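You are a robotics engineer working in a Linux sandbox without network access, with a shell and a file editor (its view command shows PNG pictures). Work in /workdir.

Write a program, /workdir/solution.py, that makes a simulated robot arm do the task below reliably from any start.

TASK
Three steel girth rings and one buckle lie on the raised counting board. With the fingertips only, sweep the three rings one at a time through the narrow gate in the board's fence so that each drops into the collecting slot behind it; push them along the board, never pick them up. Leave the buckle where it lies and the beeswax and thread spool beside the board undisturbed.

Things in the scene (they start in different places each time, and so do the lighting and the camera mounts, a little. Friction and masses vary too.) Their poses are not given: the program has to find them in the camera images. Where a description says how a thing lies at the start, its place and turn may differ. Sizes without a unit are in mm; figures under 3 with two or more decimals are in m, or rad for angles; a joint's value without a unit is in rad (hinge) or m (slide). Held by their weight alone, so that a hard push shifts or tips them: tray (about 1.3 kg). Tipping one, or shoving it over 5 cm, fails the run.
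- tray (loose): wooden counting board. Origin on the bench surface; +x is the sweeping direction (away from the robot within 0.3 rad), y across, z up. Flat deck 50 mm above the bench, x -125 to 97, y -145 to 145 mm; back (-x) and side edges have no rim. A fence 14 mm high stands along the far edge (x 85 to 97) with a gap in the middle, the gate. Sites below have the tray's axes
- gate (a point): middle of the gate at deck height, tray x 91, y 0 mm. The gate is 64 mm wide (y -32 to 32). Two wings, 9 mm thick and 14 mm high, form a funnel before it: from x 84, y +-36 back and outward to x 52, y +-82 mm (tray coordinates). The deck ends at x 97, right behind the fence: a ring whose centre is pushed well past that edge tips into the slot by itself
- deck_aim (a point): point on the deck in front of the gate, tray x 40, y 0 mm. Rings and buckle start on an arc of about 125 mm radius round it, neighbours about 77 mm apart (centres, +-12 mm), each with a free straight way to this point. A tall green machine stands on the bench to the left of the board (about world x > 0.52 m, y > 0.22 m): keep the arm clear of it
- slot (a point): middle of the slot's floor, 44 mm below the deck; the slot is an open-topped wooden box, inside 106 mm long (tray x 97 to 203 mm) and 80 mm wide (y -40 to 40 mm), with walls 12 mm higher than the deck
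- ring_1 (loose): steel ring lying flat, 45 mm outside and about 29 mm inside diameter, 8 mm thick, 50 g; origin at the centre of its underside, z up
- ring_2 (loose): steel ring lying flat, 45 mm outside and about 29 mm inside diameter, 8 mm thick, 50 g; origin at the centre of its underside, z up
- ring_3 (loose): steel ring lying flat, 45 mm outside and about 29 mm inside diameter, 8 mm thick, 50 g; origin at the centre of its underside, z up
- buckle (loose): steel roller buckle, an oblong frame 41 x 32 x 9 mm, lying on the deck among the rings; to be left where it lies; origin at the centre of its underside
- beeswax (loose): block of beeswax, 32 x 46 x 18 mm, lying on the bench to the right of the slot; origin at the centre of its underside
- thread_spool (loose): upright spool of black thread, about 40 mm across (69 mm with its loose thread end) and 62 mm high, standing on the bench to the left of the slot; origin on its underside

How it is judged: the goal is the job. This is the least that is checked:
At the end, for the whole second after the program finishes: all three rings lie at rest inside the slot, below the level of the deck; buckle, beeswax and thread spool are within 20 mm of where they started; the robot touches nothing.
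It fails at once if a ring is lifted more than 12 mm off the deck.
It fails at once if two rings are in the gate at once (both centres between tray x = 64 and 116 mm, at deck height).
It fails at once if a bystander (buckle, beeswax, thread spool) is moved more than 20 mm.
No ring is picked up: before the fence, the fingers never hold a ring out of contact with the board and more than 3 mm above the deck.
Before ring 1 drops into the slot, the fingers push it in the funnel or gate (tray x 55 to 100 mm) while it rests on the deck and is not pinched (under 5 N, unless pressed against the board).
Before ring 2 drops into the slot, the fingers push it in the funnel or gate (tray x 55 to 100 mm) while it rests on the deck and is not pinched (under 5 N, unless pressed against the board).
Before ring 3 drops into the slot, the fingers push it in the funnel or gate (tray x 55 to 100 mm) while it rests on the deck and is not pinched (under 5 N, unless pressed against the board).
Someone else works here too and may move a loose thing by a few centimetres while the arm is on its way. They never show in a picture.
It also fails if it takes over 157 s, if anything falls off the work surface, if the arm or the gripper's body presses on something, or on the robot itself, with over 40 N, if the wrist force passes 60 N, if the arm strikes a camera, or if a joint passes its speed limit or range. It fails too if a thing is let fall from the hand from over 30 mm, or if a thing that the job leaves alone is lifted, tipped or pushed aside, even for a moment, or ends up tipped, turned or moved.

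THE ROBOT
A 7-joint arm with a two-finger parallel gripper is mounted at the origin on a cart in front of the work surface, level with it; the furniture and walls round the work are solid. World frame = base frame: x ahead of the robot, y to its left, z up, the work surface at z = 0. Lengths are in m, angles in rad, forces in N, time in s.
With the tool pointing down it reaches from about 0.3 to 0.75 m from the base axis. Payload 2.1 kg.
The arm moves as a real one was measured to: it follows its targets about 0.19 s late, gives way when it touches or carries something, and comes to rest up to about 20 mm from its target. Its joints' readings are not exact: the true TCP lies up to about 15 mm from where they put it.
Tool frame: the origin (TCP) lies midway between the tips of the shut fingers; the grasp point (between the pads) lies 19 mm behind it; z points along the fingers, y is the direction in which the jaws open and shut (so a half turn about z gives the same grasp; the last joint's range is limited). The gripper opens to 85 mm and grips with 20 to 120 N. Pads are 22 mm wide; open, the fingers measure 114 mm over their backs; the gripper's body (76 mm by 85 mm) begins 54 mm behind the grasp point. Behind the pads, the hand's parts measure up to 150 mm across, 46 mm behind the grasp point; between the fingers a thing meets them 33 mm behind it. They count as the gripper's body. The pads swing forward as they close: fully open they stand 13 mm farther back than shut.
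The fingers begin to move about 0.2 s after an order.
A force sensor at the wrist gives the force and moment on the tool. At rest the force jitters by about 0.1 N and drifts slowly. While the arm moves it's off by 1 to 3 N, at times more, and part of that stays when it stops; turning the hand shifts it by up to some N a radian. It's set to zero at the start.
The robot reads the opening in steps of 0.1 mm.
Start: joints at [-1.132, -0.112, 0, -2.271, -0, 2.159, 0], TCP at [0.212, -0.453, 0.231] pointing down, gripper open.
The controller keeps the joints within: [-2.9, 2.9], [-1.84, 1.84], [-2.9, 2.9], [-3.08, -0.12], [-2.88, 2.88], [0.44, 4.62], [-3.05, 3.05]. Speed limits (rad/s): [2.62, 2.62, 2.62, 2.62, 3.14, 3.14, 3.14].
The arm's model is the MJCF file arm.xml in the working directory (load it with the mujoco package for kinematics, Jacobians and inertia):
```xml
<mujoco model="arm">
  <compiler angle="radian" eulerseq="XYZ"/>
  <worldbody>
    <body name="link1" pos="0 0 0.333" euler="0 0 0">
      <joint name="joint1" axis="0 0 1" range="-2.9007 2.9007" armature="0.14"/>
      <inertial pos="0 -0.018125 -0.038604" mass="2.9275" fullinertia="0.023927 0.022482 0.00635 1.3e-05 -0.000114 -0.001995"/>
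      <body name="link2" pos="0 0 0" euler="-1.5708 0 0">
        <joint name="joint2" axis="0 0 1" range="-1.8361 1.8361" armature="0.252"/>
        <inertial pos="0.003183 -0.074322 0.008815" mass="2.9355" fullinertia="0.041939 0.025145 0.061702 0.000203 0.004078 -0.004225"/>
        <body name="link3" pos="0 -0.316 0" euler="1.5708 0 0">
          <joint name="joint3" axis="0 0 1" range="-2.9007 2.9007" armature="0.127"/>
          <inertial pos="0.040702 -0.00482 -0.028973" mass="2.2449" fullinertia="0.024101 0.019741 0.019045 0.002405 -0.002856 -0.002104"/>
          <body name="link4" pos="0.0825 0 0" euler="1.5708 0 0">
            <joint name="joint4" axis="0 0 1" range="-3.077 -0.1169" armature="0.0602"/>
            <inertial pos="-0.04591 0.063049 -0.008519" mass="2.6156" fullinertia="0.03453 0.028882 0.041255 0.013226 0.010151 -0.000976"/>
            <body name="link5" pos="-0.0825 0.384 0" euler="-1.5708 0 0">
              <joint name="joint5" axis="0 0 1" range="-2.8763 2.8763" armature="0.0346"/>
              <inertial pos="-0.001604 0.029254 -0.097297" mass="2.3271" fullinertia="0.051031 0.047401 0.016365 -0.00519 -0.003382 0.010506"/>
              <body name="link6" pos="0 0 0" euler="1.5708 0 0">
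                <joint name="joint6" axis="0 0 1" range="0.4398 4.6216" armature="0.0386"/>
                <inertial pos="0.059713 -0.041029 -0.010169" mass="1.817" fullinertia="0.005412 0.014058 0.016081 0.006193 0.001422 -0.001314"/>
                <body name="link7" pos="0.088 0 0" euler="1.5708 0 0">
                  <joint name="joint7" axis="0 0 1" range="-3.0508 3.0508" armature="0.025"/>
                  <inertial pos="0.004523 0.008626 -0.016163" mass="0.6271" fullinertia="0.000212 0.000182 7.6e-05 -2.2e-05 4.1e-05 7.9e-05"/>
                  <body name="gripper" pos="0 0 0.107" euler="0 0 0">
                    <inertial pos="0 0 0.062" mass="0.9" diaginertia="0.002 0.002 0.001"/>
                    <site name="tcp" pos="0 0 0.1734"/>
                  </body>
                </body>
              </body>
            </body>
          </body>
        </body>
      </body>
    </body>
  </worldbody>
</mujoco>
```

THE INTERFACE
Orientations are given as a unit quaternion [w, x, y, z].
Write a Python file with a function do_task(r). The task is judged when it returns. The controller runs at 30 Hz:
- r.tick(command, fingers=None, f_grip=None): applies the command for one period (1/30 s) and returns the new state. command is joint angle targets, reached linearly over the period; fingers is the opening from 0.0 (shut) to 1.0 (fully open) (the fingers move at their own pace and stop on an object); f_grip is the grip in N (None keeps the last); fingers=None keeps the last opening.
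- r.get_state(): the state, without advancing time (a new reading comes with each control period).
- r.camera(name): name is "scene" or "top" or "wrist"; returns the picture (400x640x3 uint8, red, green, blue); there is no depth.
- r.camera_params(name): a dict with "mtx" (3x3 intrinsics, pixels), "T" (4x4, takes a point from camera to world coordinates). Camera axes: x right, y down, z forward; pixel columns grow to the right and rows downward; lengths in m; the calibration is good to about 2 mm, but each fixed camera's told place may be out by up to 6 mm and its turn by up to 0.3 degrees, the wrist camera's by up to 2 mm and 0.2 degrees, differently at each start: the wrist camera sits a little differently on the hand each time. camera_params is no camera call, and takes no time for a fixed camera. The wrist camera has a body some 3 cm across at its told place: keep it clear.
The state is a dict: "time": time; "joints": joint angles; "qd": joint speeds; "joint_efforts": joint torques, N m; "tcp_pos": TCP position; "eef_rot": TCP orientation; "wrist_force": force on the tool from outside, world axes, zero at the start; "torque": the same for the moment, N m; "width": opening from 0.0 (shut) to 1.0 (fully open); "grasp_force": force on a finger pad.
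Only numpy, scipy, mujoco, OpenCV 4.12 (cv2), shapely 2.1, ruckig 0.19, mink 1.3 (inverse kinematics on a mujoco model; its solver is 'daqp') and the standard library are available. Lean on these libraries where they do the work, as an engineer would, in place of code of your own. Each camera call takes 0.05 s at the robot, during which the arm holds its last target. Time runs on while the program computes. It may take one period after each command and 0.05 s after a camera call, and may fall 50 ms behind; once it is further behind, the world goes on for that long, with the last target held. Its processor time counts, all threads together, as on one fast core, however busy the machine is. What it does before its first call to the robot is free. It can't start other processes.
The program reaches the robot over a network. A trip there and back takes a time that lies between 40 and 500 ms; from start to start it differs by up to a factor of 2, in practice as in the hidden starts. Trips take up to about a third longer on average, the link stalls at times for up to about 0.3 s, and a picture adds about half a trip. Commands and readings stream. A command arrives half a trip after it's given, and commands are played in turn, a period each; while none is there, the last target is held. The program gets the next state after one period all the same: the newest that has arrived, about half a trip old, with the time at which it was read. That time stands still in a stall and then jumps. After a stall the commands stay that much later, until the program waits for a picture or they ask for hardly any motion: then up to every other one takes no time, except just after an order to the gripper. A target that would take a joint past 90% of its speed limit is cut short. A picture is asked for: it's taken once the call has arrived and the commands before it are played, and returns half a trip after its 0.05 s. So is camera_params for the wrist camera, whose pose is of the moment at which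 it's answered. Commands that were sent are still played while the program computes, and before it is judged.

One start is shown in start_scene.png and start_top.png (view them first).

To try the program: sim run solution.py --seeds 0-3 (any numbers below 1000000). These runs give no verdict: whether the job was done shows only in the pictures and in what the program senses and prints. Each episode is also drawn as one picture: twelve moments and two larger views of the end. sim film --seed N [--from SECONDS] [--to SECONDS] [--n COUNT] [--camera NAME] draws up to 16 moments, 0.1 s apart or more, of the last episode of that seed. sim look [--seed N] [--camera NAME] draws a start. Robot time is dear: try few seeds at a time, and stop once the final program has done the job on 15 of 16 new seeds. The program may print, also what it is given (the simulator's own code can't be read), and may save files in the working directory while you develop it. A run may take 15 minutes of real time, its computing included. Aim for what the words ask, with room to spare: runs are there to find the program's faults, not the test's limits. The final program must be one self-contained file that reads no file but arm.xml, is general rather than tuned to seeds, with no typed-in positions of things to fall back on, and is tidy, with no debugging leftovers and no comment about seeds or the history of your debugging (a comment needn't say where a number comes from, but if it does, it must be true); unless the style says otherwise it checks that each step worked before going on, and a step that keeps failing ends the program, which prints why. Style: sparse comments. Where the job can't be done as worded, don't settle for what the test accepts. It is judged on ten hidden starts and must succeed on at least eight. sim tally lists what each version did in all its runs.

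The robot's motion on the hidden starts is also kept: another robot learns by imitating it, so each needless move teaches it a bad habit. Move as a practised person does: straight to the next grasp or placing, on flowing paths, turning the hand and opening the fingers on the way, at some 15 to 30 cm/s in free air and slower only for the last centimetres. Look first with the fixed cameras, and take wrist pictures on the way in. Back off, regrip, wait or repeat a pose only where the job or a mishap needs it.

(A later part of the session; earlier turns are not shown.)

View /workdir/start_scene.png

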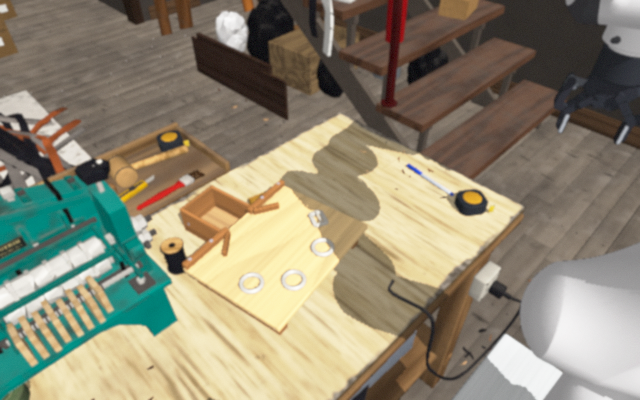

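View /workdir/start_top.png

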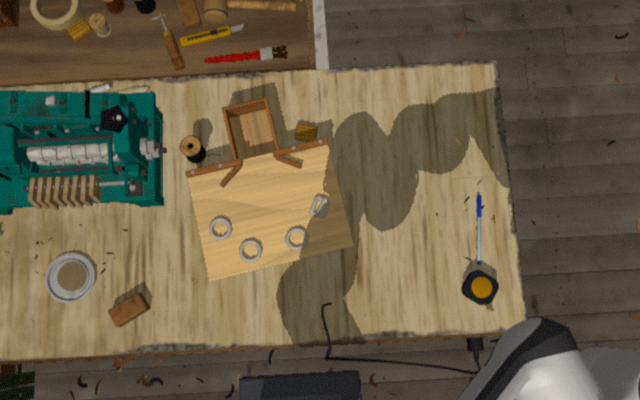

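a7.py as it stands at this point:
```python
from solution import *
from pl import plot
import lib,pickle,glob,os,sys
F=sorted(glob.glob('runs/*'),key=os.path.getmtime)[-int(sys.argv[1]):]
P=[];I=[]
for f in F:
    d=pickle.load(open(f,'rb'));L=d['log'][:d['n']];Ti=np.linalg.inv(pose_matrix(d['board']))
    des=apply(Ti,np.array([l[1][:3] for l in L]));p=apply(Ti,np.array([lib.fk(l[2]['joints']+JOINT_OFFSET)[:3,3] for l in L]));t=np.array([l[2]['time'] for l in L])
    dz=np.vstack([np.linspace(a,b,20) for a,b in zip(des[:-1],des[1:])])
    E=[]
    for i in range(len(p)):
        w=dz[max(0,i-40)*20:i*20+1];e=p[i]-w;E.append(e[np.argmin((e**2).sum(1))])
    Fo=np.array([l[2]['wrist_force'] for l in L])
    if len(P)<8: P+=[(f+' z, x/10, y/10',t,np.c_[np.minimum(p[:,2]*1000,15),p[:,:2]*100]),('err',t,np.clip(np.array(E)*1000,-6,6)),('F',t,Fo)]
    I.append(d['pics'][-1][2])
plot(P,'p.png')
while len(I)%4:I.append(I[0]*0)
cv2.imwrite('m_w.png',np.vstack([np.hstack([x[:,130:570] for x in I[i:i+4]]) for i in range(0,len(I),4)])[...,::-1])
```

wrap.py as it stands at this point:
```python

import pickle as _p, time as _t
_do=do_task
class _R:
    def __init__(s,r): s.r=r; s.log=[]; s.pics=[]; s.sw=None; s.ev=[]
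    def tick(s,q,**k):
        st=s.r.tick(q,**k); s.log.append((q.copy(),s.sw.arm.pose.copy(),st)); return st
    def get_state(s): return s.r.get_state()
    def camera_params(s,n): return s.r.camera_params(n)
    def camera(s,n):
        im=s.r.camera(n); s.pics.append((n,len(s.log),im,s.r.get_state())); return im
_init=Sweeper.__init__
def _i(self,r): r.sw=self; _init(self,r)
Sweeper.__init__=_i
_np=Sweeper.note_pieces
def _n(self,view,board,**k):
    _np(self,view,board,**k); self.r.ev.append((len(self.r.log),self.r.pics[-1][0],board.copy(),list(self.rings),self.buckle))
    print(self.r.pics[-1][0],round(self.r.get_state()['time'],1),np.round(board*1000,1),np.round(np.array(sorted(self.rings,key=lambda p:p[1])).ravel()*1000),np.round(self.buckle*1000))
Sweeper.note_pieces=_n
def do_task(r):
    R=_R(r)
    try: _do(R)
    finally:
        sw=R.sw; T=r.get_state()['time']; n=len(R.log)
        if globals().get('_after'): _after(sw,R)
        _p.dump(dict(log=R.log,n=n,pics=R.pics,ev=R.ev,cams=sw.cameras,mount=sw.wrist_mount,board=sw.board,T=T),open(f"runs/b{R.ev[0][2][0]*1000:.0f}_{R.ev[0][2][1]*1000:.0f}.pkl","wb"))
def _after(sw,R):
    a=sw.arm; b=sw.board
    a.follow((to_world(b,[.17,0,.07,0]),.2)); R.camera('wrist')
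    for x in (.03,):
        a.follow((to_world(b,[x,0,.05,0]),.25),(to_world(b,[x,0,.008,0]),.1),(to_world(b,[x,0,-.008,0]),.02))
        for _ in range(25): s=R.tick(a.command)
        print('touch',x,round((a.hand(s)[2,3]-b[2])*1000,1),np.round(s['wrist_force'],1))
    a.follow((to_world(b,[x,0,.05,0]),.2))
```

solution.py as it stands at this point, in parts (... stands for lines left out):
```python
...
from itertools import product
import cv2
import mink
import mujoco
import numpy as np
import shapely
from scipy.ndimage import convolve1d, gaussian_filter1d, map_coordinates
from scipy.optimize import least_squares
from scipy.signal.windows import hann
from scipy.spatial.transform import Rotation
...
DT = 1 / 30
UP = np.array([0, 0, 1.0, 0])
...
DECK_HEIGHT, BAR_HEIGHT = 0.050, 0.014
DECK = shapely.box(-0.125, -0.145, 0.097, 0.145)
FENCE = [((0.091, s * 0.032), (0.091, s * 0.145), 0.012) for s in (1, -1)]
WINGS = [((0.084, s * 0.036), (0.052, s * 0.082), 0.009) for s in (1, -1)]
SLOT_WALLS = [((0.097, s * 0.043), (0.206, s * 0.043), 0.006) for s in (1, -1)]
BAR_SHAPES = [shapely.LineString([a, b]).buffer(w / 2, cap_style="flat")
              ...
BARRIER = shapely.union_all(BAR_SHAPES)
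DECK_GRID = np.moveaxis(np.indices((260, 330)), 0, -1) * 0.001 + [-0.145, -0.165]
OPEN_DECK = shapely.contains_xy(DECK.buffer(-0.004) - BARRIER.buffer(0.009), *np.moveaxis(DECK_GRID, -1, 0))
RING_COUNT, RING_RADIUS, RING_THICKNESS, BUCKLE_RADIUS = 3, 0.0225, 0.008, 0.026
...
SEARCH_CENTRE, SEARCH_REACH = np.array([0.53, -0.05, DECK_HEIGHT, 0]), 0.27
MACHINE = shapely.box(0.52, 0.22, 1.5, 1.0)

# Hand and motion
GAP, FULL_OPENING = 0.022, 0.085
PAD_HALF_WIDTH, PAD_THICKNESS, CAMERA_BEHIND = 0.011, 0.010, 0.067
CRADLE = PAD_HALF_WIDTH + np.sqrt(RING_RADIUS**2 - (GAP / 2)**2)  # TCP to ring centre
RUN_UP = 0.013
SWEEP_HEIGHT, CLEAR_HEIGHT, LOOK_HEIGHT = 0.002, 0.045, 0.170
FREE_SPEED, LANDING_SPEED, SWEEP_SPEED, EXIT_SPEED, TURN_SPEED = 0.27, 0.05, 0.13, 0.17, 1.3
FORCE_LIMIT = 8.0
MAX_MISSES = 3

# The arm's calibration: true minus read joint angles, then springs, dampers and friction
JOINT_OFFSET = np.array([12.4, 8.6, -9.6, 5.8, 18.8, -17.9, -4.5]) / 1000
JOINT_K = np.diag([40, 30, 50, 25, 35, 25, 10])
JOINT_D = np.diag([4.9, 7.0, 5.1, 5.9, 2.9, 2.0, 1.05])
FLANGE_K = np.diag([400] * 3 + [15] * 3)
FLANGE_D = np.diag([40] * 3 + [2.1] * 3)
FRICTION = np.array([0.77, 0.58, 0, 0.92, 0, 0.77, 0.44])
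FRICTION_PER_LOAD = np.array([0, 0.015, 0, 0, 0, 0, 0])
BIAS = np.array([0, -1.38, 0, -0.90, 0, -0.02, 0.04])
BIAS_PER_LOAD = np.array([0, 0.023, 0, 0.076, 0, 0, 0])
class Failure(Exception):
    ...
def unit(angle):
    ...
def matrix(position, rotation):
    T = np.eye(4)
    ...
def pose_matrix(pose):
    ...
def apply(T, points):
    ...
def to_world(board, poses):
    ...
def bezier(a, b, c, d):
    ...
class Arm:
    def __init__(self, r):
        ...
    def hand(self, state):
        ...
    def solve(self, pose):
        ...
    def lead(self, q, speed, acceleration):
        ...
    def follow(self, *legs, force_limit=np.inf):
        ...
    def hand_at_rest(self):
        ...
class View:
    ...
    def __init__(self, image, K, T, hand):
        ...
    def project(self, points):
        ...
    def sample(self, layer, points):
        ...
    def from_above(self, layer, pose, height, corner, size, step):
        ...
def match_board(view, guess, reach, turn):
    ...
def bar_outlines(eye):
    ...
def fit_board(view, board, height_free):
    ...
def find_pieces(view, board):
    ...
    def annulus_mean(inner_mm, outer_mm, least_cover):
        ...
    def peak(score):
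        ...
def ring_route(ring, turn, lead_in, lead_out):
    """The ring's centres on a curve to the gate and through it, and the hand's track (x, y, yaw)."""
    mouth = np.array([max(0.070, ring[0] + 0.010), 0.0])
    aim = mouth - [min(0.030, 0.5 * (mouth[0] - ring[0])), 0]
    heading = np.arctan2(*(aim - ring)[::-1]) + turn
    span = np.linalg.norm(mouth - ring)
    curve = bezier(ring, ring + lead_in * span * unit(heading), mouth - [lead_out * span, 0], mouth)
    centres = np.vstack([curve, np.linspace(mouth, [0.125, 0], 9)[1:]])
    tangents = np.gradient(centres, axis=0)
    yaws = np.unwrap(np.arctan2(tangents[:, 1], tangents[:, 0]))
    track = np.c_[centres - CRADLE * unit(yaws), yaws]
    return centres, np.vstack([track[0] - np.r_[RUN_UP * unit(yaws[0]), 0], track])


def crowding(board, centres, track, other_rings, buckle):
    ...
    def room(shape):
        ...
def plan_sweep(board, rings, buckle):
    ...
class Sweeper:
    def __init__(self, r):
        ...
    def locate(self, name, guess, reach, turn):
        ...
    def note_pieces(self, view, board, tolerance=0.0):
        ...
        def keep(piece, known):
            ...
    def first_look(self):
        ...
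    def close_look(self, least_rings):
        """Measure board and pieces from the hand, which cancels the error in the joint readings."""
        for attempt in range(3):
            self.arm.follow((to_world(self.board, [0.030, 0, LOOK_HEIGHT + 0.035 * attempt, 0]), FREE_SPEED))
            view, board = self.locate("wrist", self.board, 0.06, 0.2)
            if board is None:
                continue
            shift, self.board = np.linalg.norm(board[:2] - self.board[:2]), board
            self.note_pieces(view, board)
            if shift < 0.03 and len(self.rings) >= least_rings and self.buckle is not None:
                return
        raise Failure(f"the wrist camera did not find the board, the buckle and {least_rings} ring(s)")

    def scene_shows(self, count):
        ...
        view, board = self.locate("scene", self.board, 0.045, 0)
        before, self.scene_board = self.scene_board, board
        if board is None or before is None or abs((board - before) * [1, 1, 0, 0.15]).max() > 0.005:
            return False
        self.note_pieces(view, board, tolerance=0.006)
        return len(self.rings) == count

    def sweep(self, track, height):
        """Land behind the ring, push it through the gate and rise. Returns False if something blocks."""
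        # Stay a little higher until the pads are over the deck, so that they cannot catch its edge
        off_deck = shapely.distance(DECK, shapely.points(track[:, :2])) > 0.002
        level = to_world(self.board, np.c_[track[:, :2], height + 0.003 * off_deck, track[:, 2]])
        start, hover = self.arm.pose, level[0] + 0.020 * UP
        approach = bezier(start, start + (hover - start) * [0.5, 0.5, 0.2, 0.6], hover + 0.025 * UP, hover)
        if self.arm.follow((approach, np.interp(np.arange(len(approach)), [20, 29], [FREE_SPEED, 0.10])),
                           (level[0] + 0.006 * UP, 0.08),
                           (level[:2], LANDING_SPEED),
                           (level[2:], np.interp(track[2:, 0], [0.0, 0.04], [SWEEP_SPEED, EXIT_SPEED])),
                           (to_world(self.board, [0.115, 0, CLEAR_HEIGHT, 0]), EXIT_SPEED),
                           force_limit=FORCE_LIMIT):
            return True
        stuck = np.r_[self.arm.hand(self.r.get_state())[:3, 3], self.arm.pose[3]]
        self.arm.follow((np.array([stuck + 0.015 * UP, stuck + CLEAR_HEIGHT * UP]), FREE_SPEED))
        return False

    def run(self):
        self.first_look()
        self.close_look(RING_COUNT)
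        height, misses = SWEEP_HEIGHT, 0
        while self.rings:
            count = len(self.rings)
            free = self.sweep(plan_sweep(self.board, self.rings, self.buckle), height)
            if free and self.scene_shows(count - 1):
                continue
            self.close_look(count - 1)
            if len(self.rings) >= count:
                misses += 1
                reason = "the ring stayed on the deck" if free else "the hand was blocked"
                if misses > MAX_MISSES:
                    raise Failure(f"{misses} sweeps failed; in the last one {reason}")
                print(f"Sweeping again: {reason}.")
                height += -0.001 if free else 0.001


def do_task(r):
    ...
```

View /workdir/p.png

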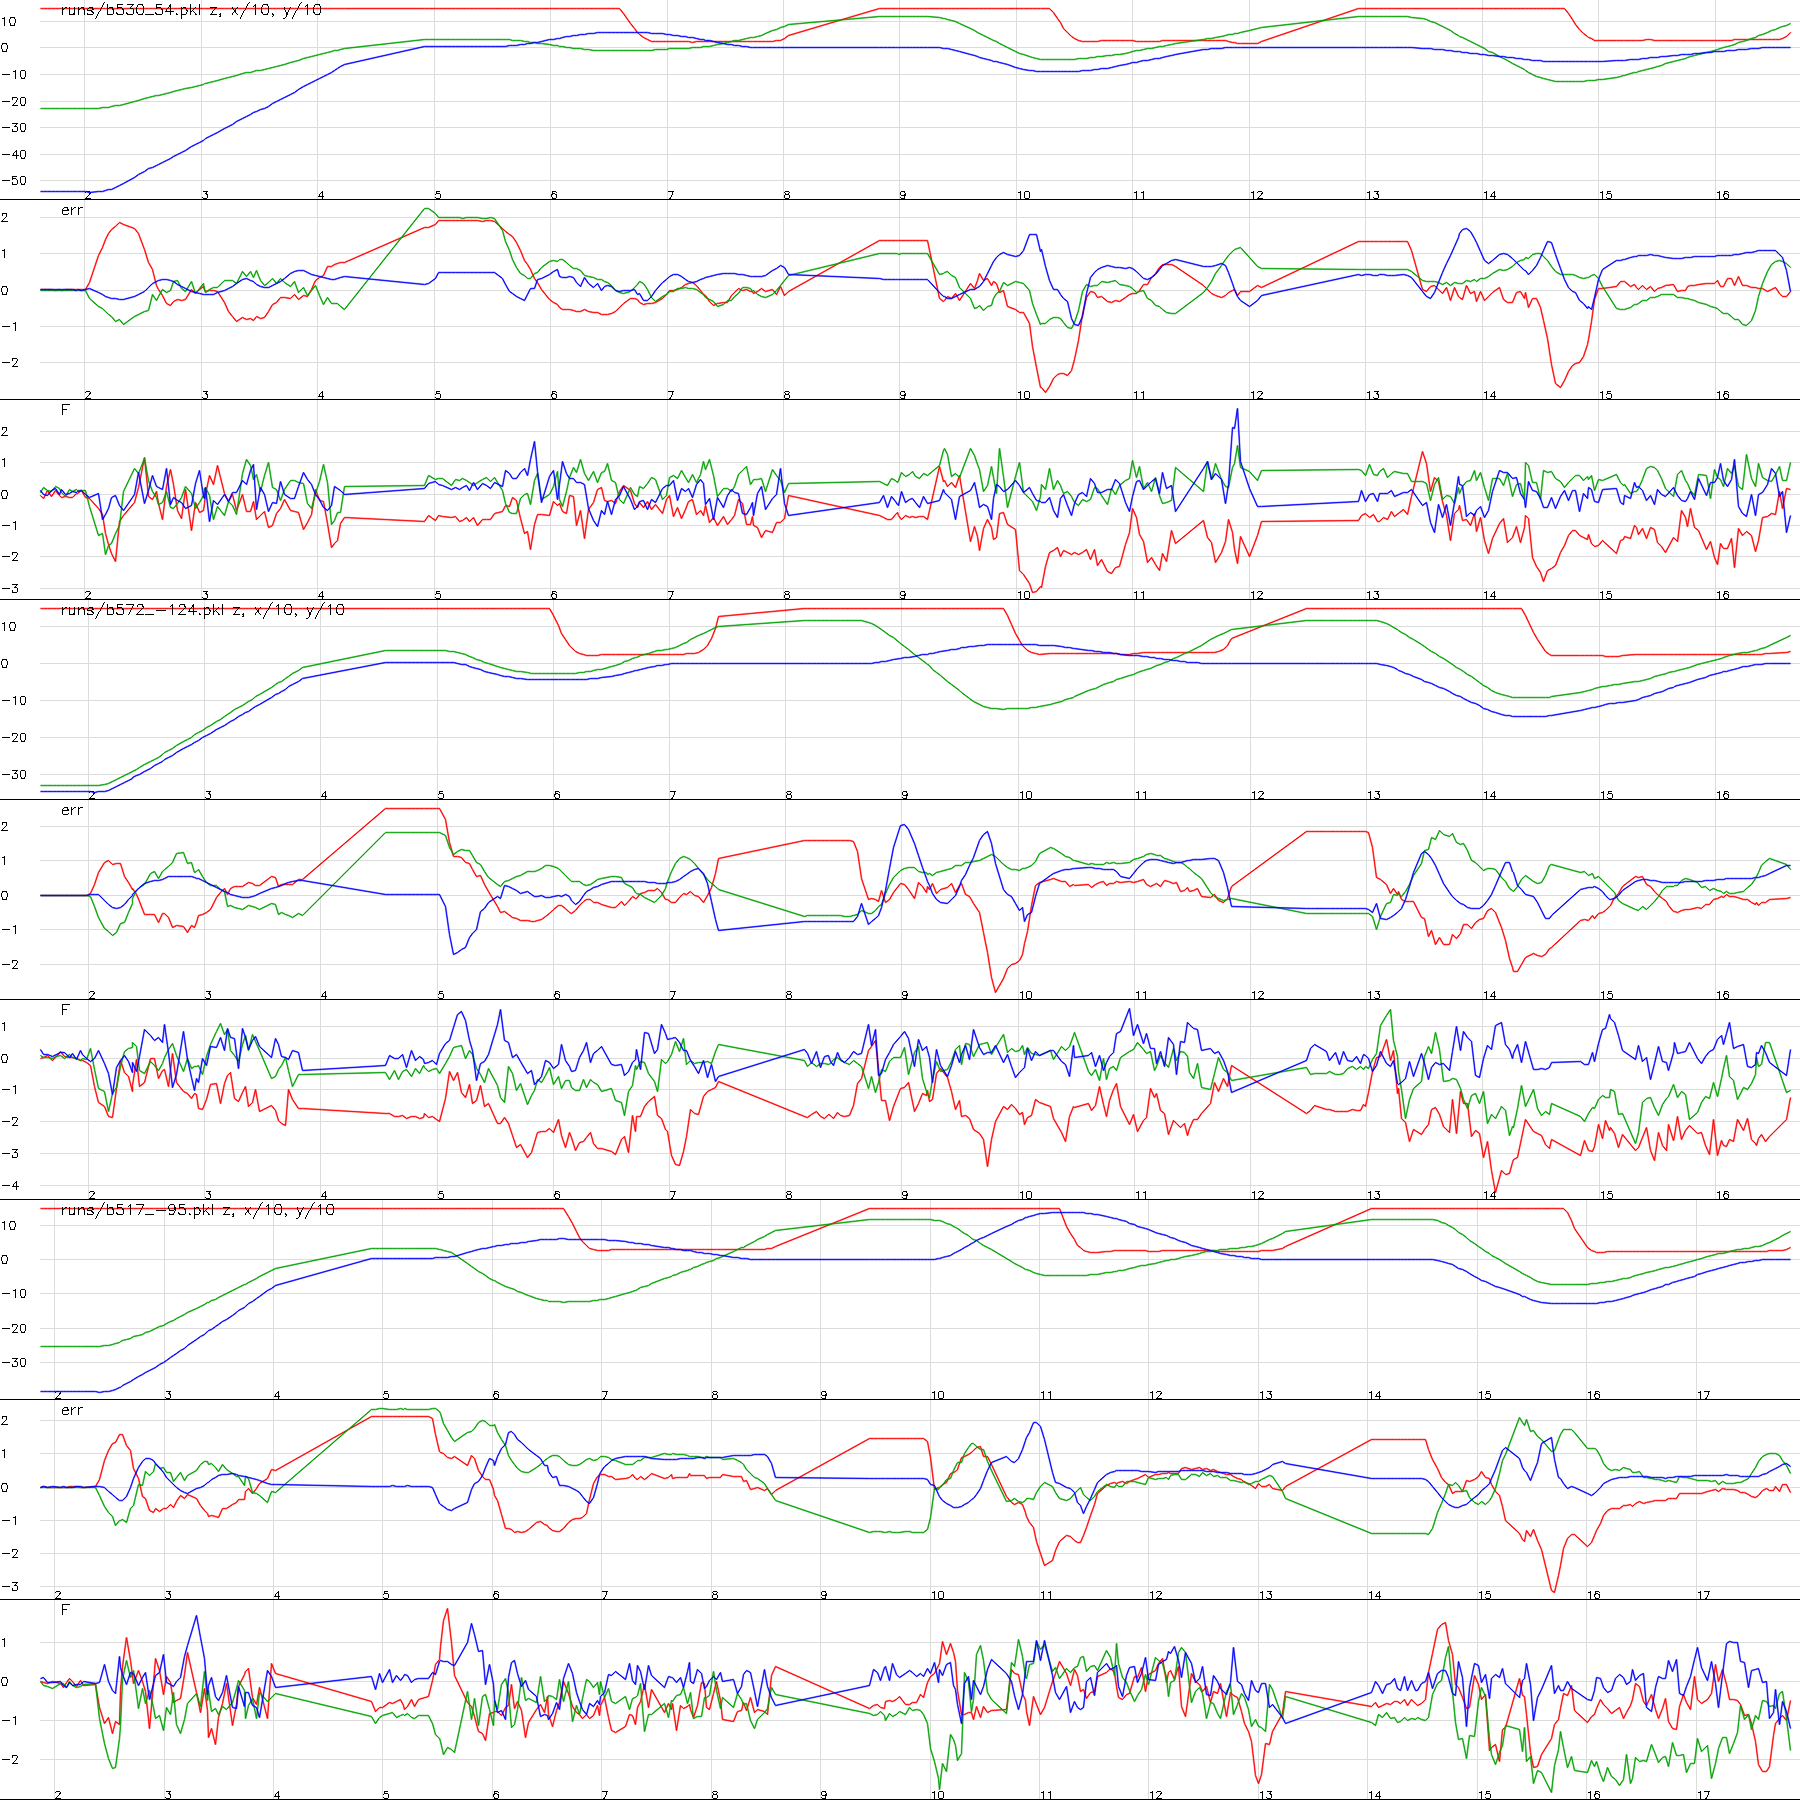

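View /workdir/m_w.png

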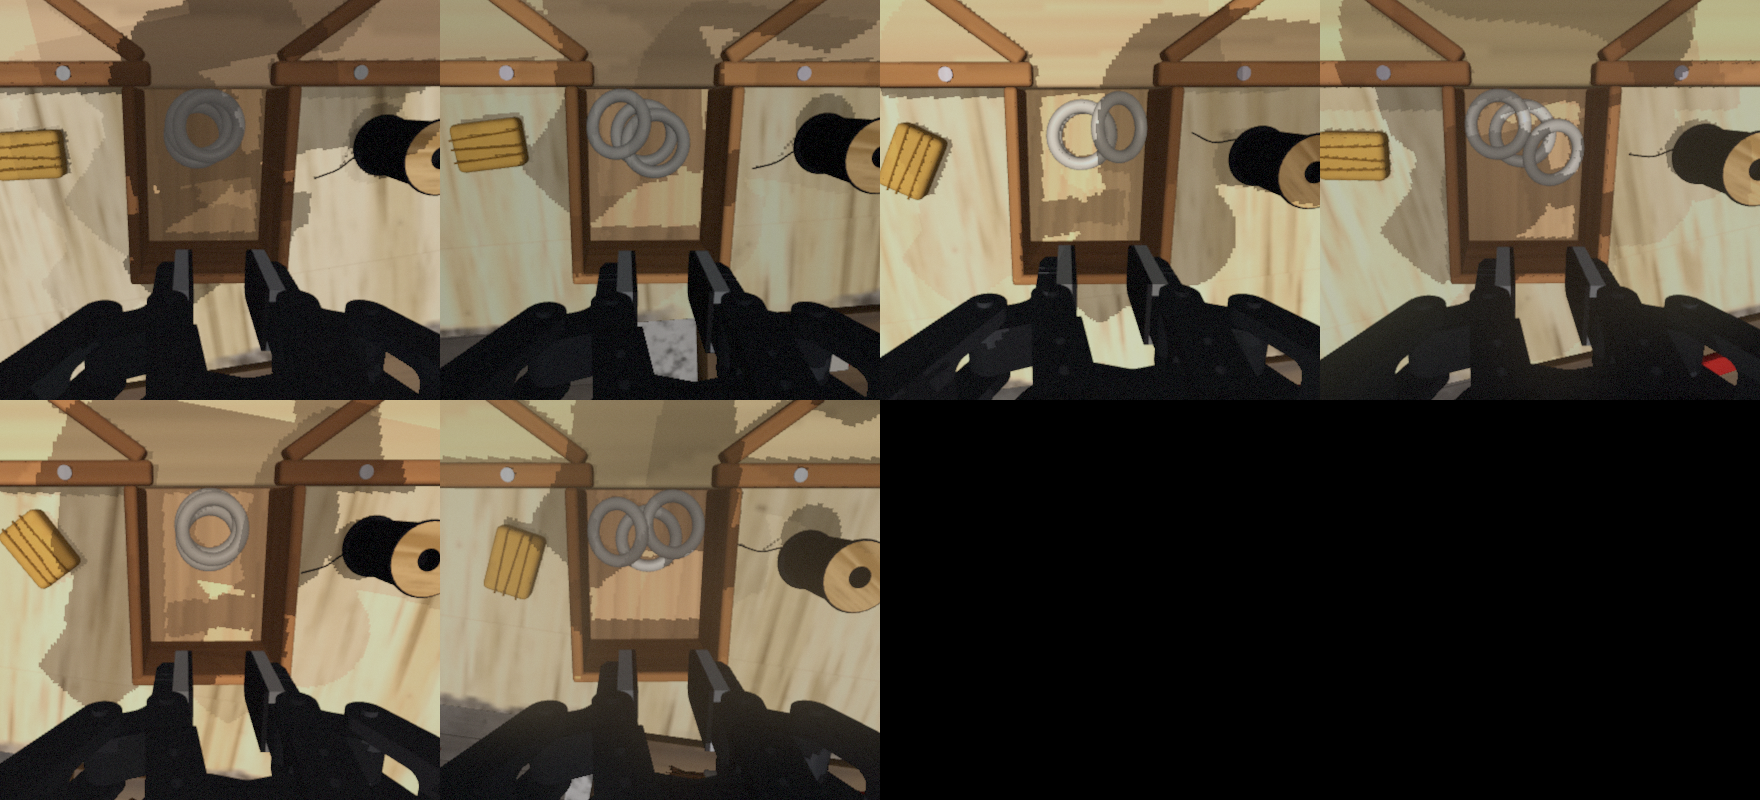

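```bash
cd /workdir; python - <<'E'
s=open('solution.py').read()
s=s.replace("""FREE_SPEED, LANDING_SPEED, SWEEP_SPEED, EXIT_SPEED, TURN_SPEED = 0.27, 0.05, 0.13, 0.17, 1.3
""","""FREE_SPEED, LANDING_SPEED, SWEEP_SPEED, TURN_SPEED = 0.27, 0.05, 0.13, 1.3
EXIT_SPEEDS = {3: 0.29, 2: 0.24, 1: 0.18}  # by rings left: early ones go deeper, so the pile stays low
""")
s=s.replace("np.linspace(mouth, [0.125, 0], 9)","np.linspace(mouth, [0.140, 0], 9)")
s=s.replace("def sweep(self, track, height):","def sweep(self, track, height, exit_speed):")
s=s.replace("[0.0, 0.04], [SWEEP_SPEED, EXIT_SPEED]","[0.0, 0.04], [SWEEP_SPEED, exit_speed]").replace("[0.115, 0, CLEAR_HEIGHT, 0]), EXIT_SPEED)","[0.125, 0, CLEAR_HEIGHT, 0]), 0.18)")
s=s.replace("self.buckle), height)","self.buckle), height, EXIT_SPEEDS[count])")
s=s.replace("""            shift, self.board = np.linalg.norm(board[:2] - self.board[:2]), board
            self.note_pieces(view, board)
""","""            self.note_pieces(view, board)
            shift = np.linalg.norm(board[:2] - self.board[:2])
            # The calibrated arm gives height better than the camera, which only bounds it
            self.board = np.r_[board[:2], np.clip(DECK_HEIGHT, board[2] - 0.004, board[2] + 0.004), board[3]]
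""")
s=s.replace('"""Measure board and pieces from the hand, which cancels the error in the joint readings."""','"""Measure board and pieces from the hand, which cancels most of the error in the joint readings."""')
open('solution.py','w').write(s)
w=open('wrap.py').read()
w=w[:w.index("    for x in (.03,)")]
w=w.replace("import pickle as _p","np.set_printoptions(suppress=True)\nimport pickle as _p")
open('wrap.py','w').write(w)
E
cat solution.py wrap.py > test.py; sim run test.py --seeds 10-17 | grep -v picture; python a7.py 8
```

View /workdir/m_w.png

View /workdir/p.png

```text
seed 10: ran (20.41 s, 0.22 s of it while the program computed)
  peaks (forces smoothed over 0.04 s; joint_speed as a share of its limit): {'wrist_N': 11.1, 'joint_speed': 0.49}
  printed:
    top 1.1 [ 536.6 -236.3   50.  -214.2] [-37. -98. -87. -44.  34.  -6.] [-80.  44.]
    wrist 4.6 [ 536.5 -244.1   48.8 -208.6] [-37. -98. -87. -44.  34.  -6.] [-80.  45.]
    scene 7.9 [ 536.8 -236.3   50.  -227. ] [-37. -98. -87. -44.] [-80.  45.]
    scene 12.6 [ 540.1 -237.7   50.  -224. ] [-37. -98.] [-80.  45.]
    scene 17.4 [ 540.1 -237.6   50.  -224.4] [] [-80.  45.]
    All three rings have left the deck through the gate.
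seed 11: ran (22.87 s, 0.21 s of it while the program computed)
  peaks (forces smoothed over 0.04 s; joint_speed as a share of its limit): {'wrist_N': 2.14, 'joint_speed': 0.47}
  printed:
    top 1.5 [ 553.9   -8.6   50.  -281.4] [-77. -42.  -7.   7. -81.  41.] [ -31. -101.]
    wrist 6.0 [ 564.   -10.1   49.2 -283.7] [-77. -41.  -6.   8. -81.  41.] [ -31. -101.]
    scene 10.2 [ 557.1   -7.3   50.  -281.6] [-77. -41. -81.  41.] [ -31. -101.]
    scene 14.9 [ 557.3   -7.2   50.  -283.7] [-81.  41.] [ -31. -101.]
    scene 19.7 [ 557.2   -7.2   50.  -283.5] [] [ -31. -101.]
    All three rings have left the deck through the gate.
seed 12: ran (21.49 s, 0.21 s of it while the program computed)
  peaks (forces smoothed over 0.04 s; joint_speed as a share of its limit): {'wrist_N': 2.09, 'joint_speed': 0.52}
  printed:
    top 1.0 [ 485.6   38.2   50.  -196.9] [ -31. -108.  -79.   58.   -5.   88.] [-84. -42.]
    wrist 5.0 [ 485.    31.7   51.1 -193.4] [ -31. -108.  -79.   59.   -4.   88.] [-84. -42.]
    scene 9.4 [ 485.7   32.5   50.  -196.5] [ -31. -108.  -79.   59.] [-84. -42.]
    scene 14.0 [ 485.7   32.4   50.  -196.1] [ -31. -108.] [-84. -42.]
    scene 18.6 [ 485.7   32.6   50.  -196.6] [] [-84. -42.]
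    All three rings have left the deck through the gate.
seed 13: ran (21.36 s, 0.15 s of it while the program computed)
  peaks (forces smoothed over 0.04 s; joint_speed as a share of its limit): {'wrist_N': 2.0, 'joint_speed': 0.48}
  printed:
    top 1.2 [ 552.9 -145.3   50.  -145.6] [-39. -98. -85. -40. -74.  46.] [-39. 107.]
    wrist 4.9 [ 547.6 -148.8   50.5 -143.9] [-38. -98. -84. -40. -73.  46.] [-38. 107.]
    scene 9.2 [ 547.6 -150.    50.  -139.6] [-38. -98. -84. -40.] [-38. 107.]
    scene 13.7 [ 547.4 -150.3   50.  -139.6] [-38. -98.] [-38. 107.]
    scene 18.4 [ 547.6 -150.4   50.  -140.5] [] [-38. 107.]
    All three rings have left the deck through the gate.
seed 14: ran (21.81 s, 0.29 s of it while the program computed)
  peaks (forces smoothed over 0.04 s; joint_speed as a share of its limit): {'wrist_N': 2.16, 'joint_speed': 0.53}
  printed:
    top 1.1 [508.3 -44.2  50.  219.1] [-11. -73. -78. -36. -25.  86.] [-80.  40.]
    wrist 5.2 [510.4 -53.1  50.3 216.1] [-11. -73. -78. -36. -25.  86.] [-79.  40.]
    scene 9.5 [509.  -45.3  50.  209.8] [-78. -36. -25.  86.] [-79.  40.]
    scene 14.1 [508.9 -45.1  50.  211. ] [-25.  86.] [-79.  40.]
    scene 18.8 [509.1 -45.3  50.  209.8] [] [-79.  40.]
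    All three rings have left the deck through the gate.
seed 15: ran (19.98 s, 0.29 s of it while the program computed)
  peaks (forces smoothed over 0.04 s; joint_speed as a share of its limit): {'wrist_N': 7.69, 'joint_speed': 0.51}
  printed:
    top 0.8 [ 552.  -126.6   50.  -274.1] [ -21. -102.  -53.  -33.   -7.   64.] [-81.  44.]
    wrist 4.4 [ 551.1 -135.2   51.6 -271.8] [ -20. -102.  -52.  -32.   -6.   65.] [-79.  46.]
    scene 8.6 [ 545.9 -130.    50.  -277.1] [ -20. -102.   -6.   65.] [-79.  46.]
    scene 12.7 [ 546.  -129.8   50.  -277. ] [ -20. -102.] [-79.  46.]
    scene 17.3 [ 546.  -130.    50.  -276.7] [] [-79.  46.]
    All three rings have left the deck through the gate.
seed 16: ran (22.37 s, 0.3 s of it while the program computed)
  peaks (forces smoothed over 0.04 s; joint_speed as a share of its limit): {'wrist_N': 1.96, 'joint_speed': 0.52}
  printed:
    top 1.4 [ 552.5 -224.9   50.   -91. ] [  -4. -102.   -5.   -2.  -87.  102.] [-83. -37.]
    wrist 5.3 [ 555.5 -223.9   50.6  -91.1] [  -4. -102.   -5.   -2.  -86.  103.] [-84. -36.]
    scene 9.2 [ 552.2 -212.8   50.   -95.2] [  -4. -102.  -86.  103.] [-84. -36.]
    scene 14.0 [ 552.3 -212.6   50.   -93.5] [-86. 103.] [-84. -36.]
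    scene 19.2 [ 552.4 -212.4   50.   -94.9] [] [-84. -36.]
    All three rings have left the deck through the gate.
seed 17: ran (20.27 s, 0.28 s of it while the program computed)
  peaks (forces smoothed over 0.04 s; joint_speed as a share of its limit): {'wrist_N': 2.01, 'joint_speed': 0.46}
  printed:
    top 0.8 [ 532.2 -128.3   50.   -81.6] [-88. -53. -71.  21. -44. 111.] [ -32. -100.]
    wrist 4.3 [ 536.  -134.3   51.3  -81.6] [-88. -53. -70.  22. -44. 111.] [ -32. -100.]
    scene 8.3 [ 543.1 -127.9   50.   -82.3] [-88. -53. -44. 111.] [ -32. -100.]
    scene 12.8 [ 542.8 -127.8   50.   -91.4] [-44. 111.] [ -32. -100.]
    scene 17.5 [ 543.2 -128.1   50.   -79.8] [] [ -32. -100.]
    All three rings have left the deck through the gate.
8 run
```

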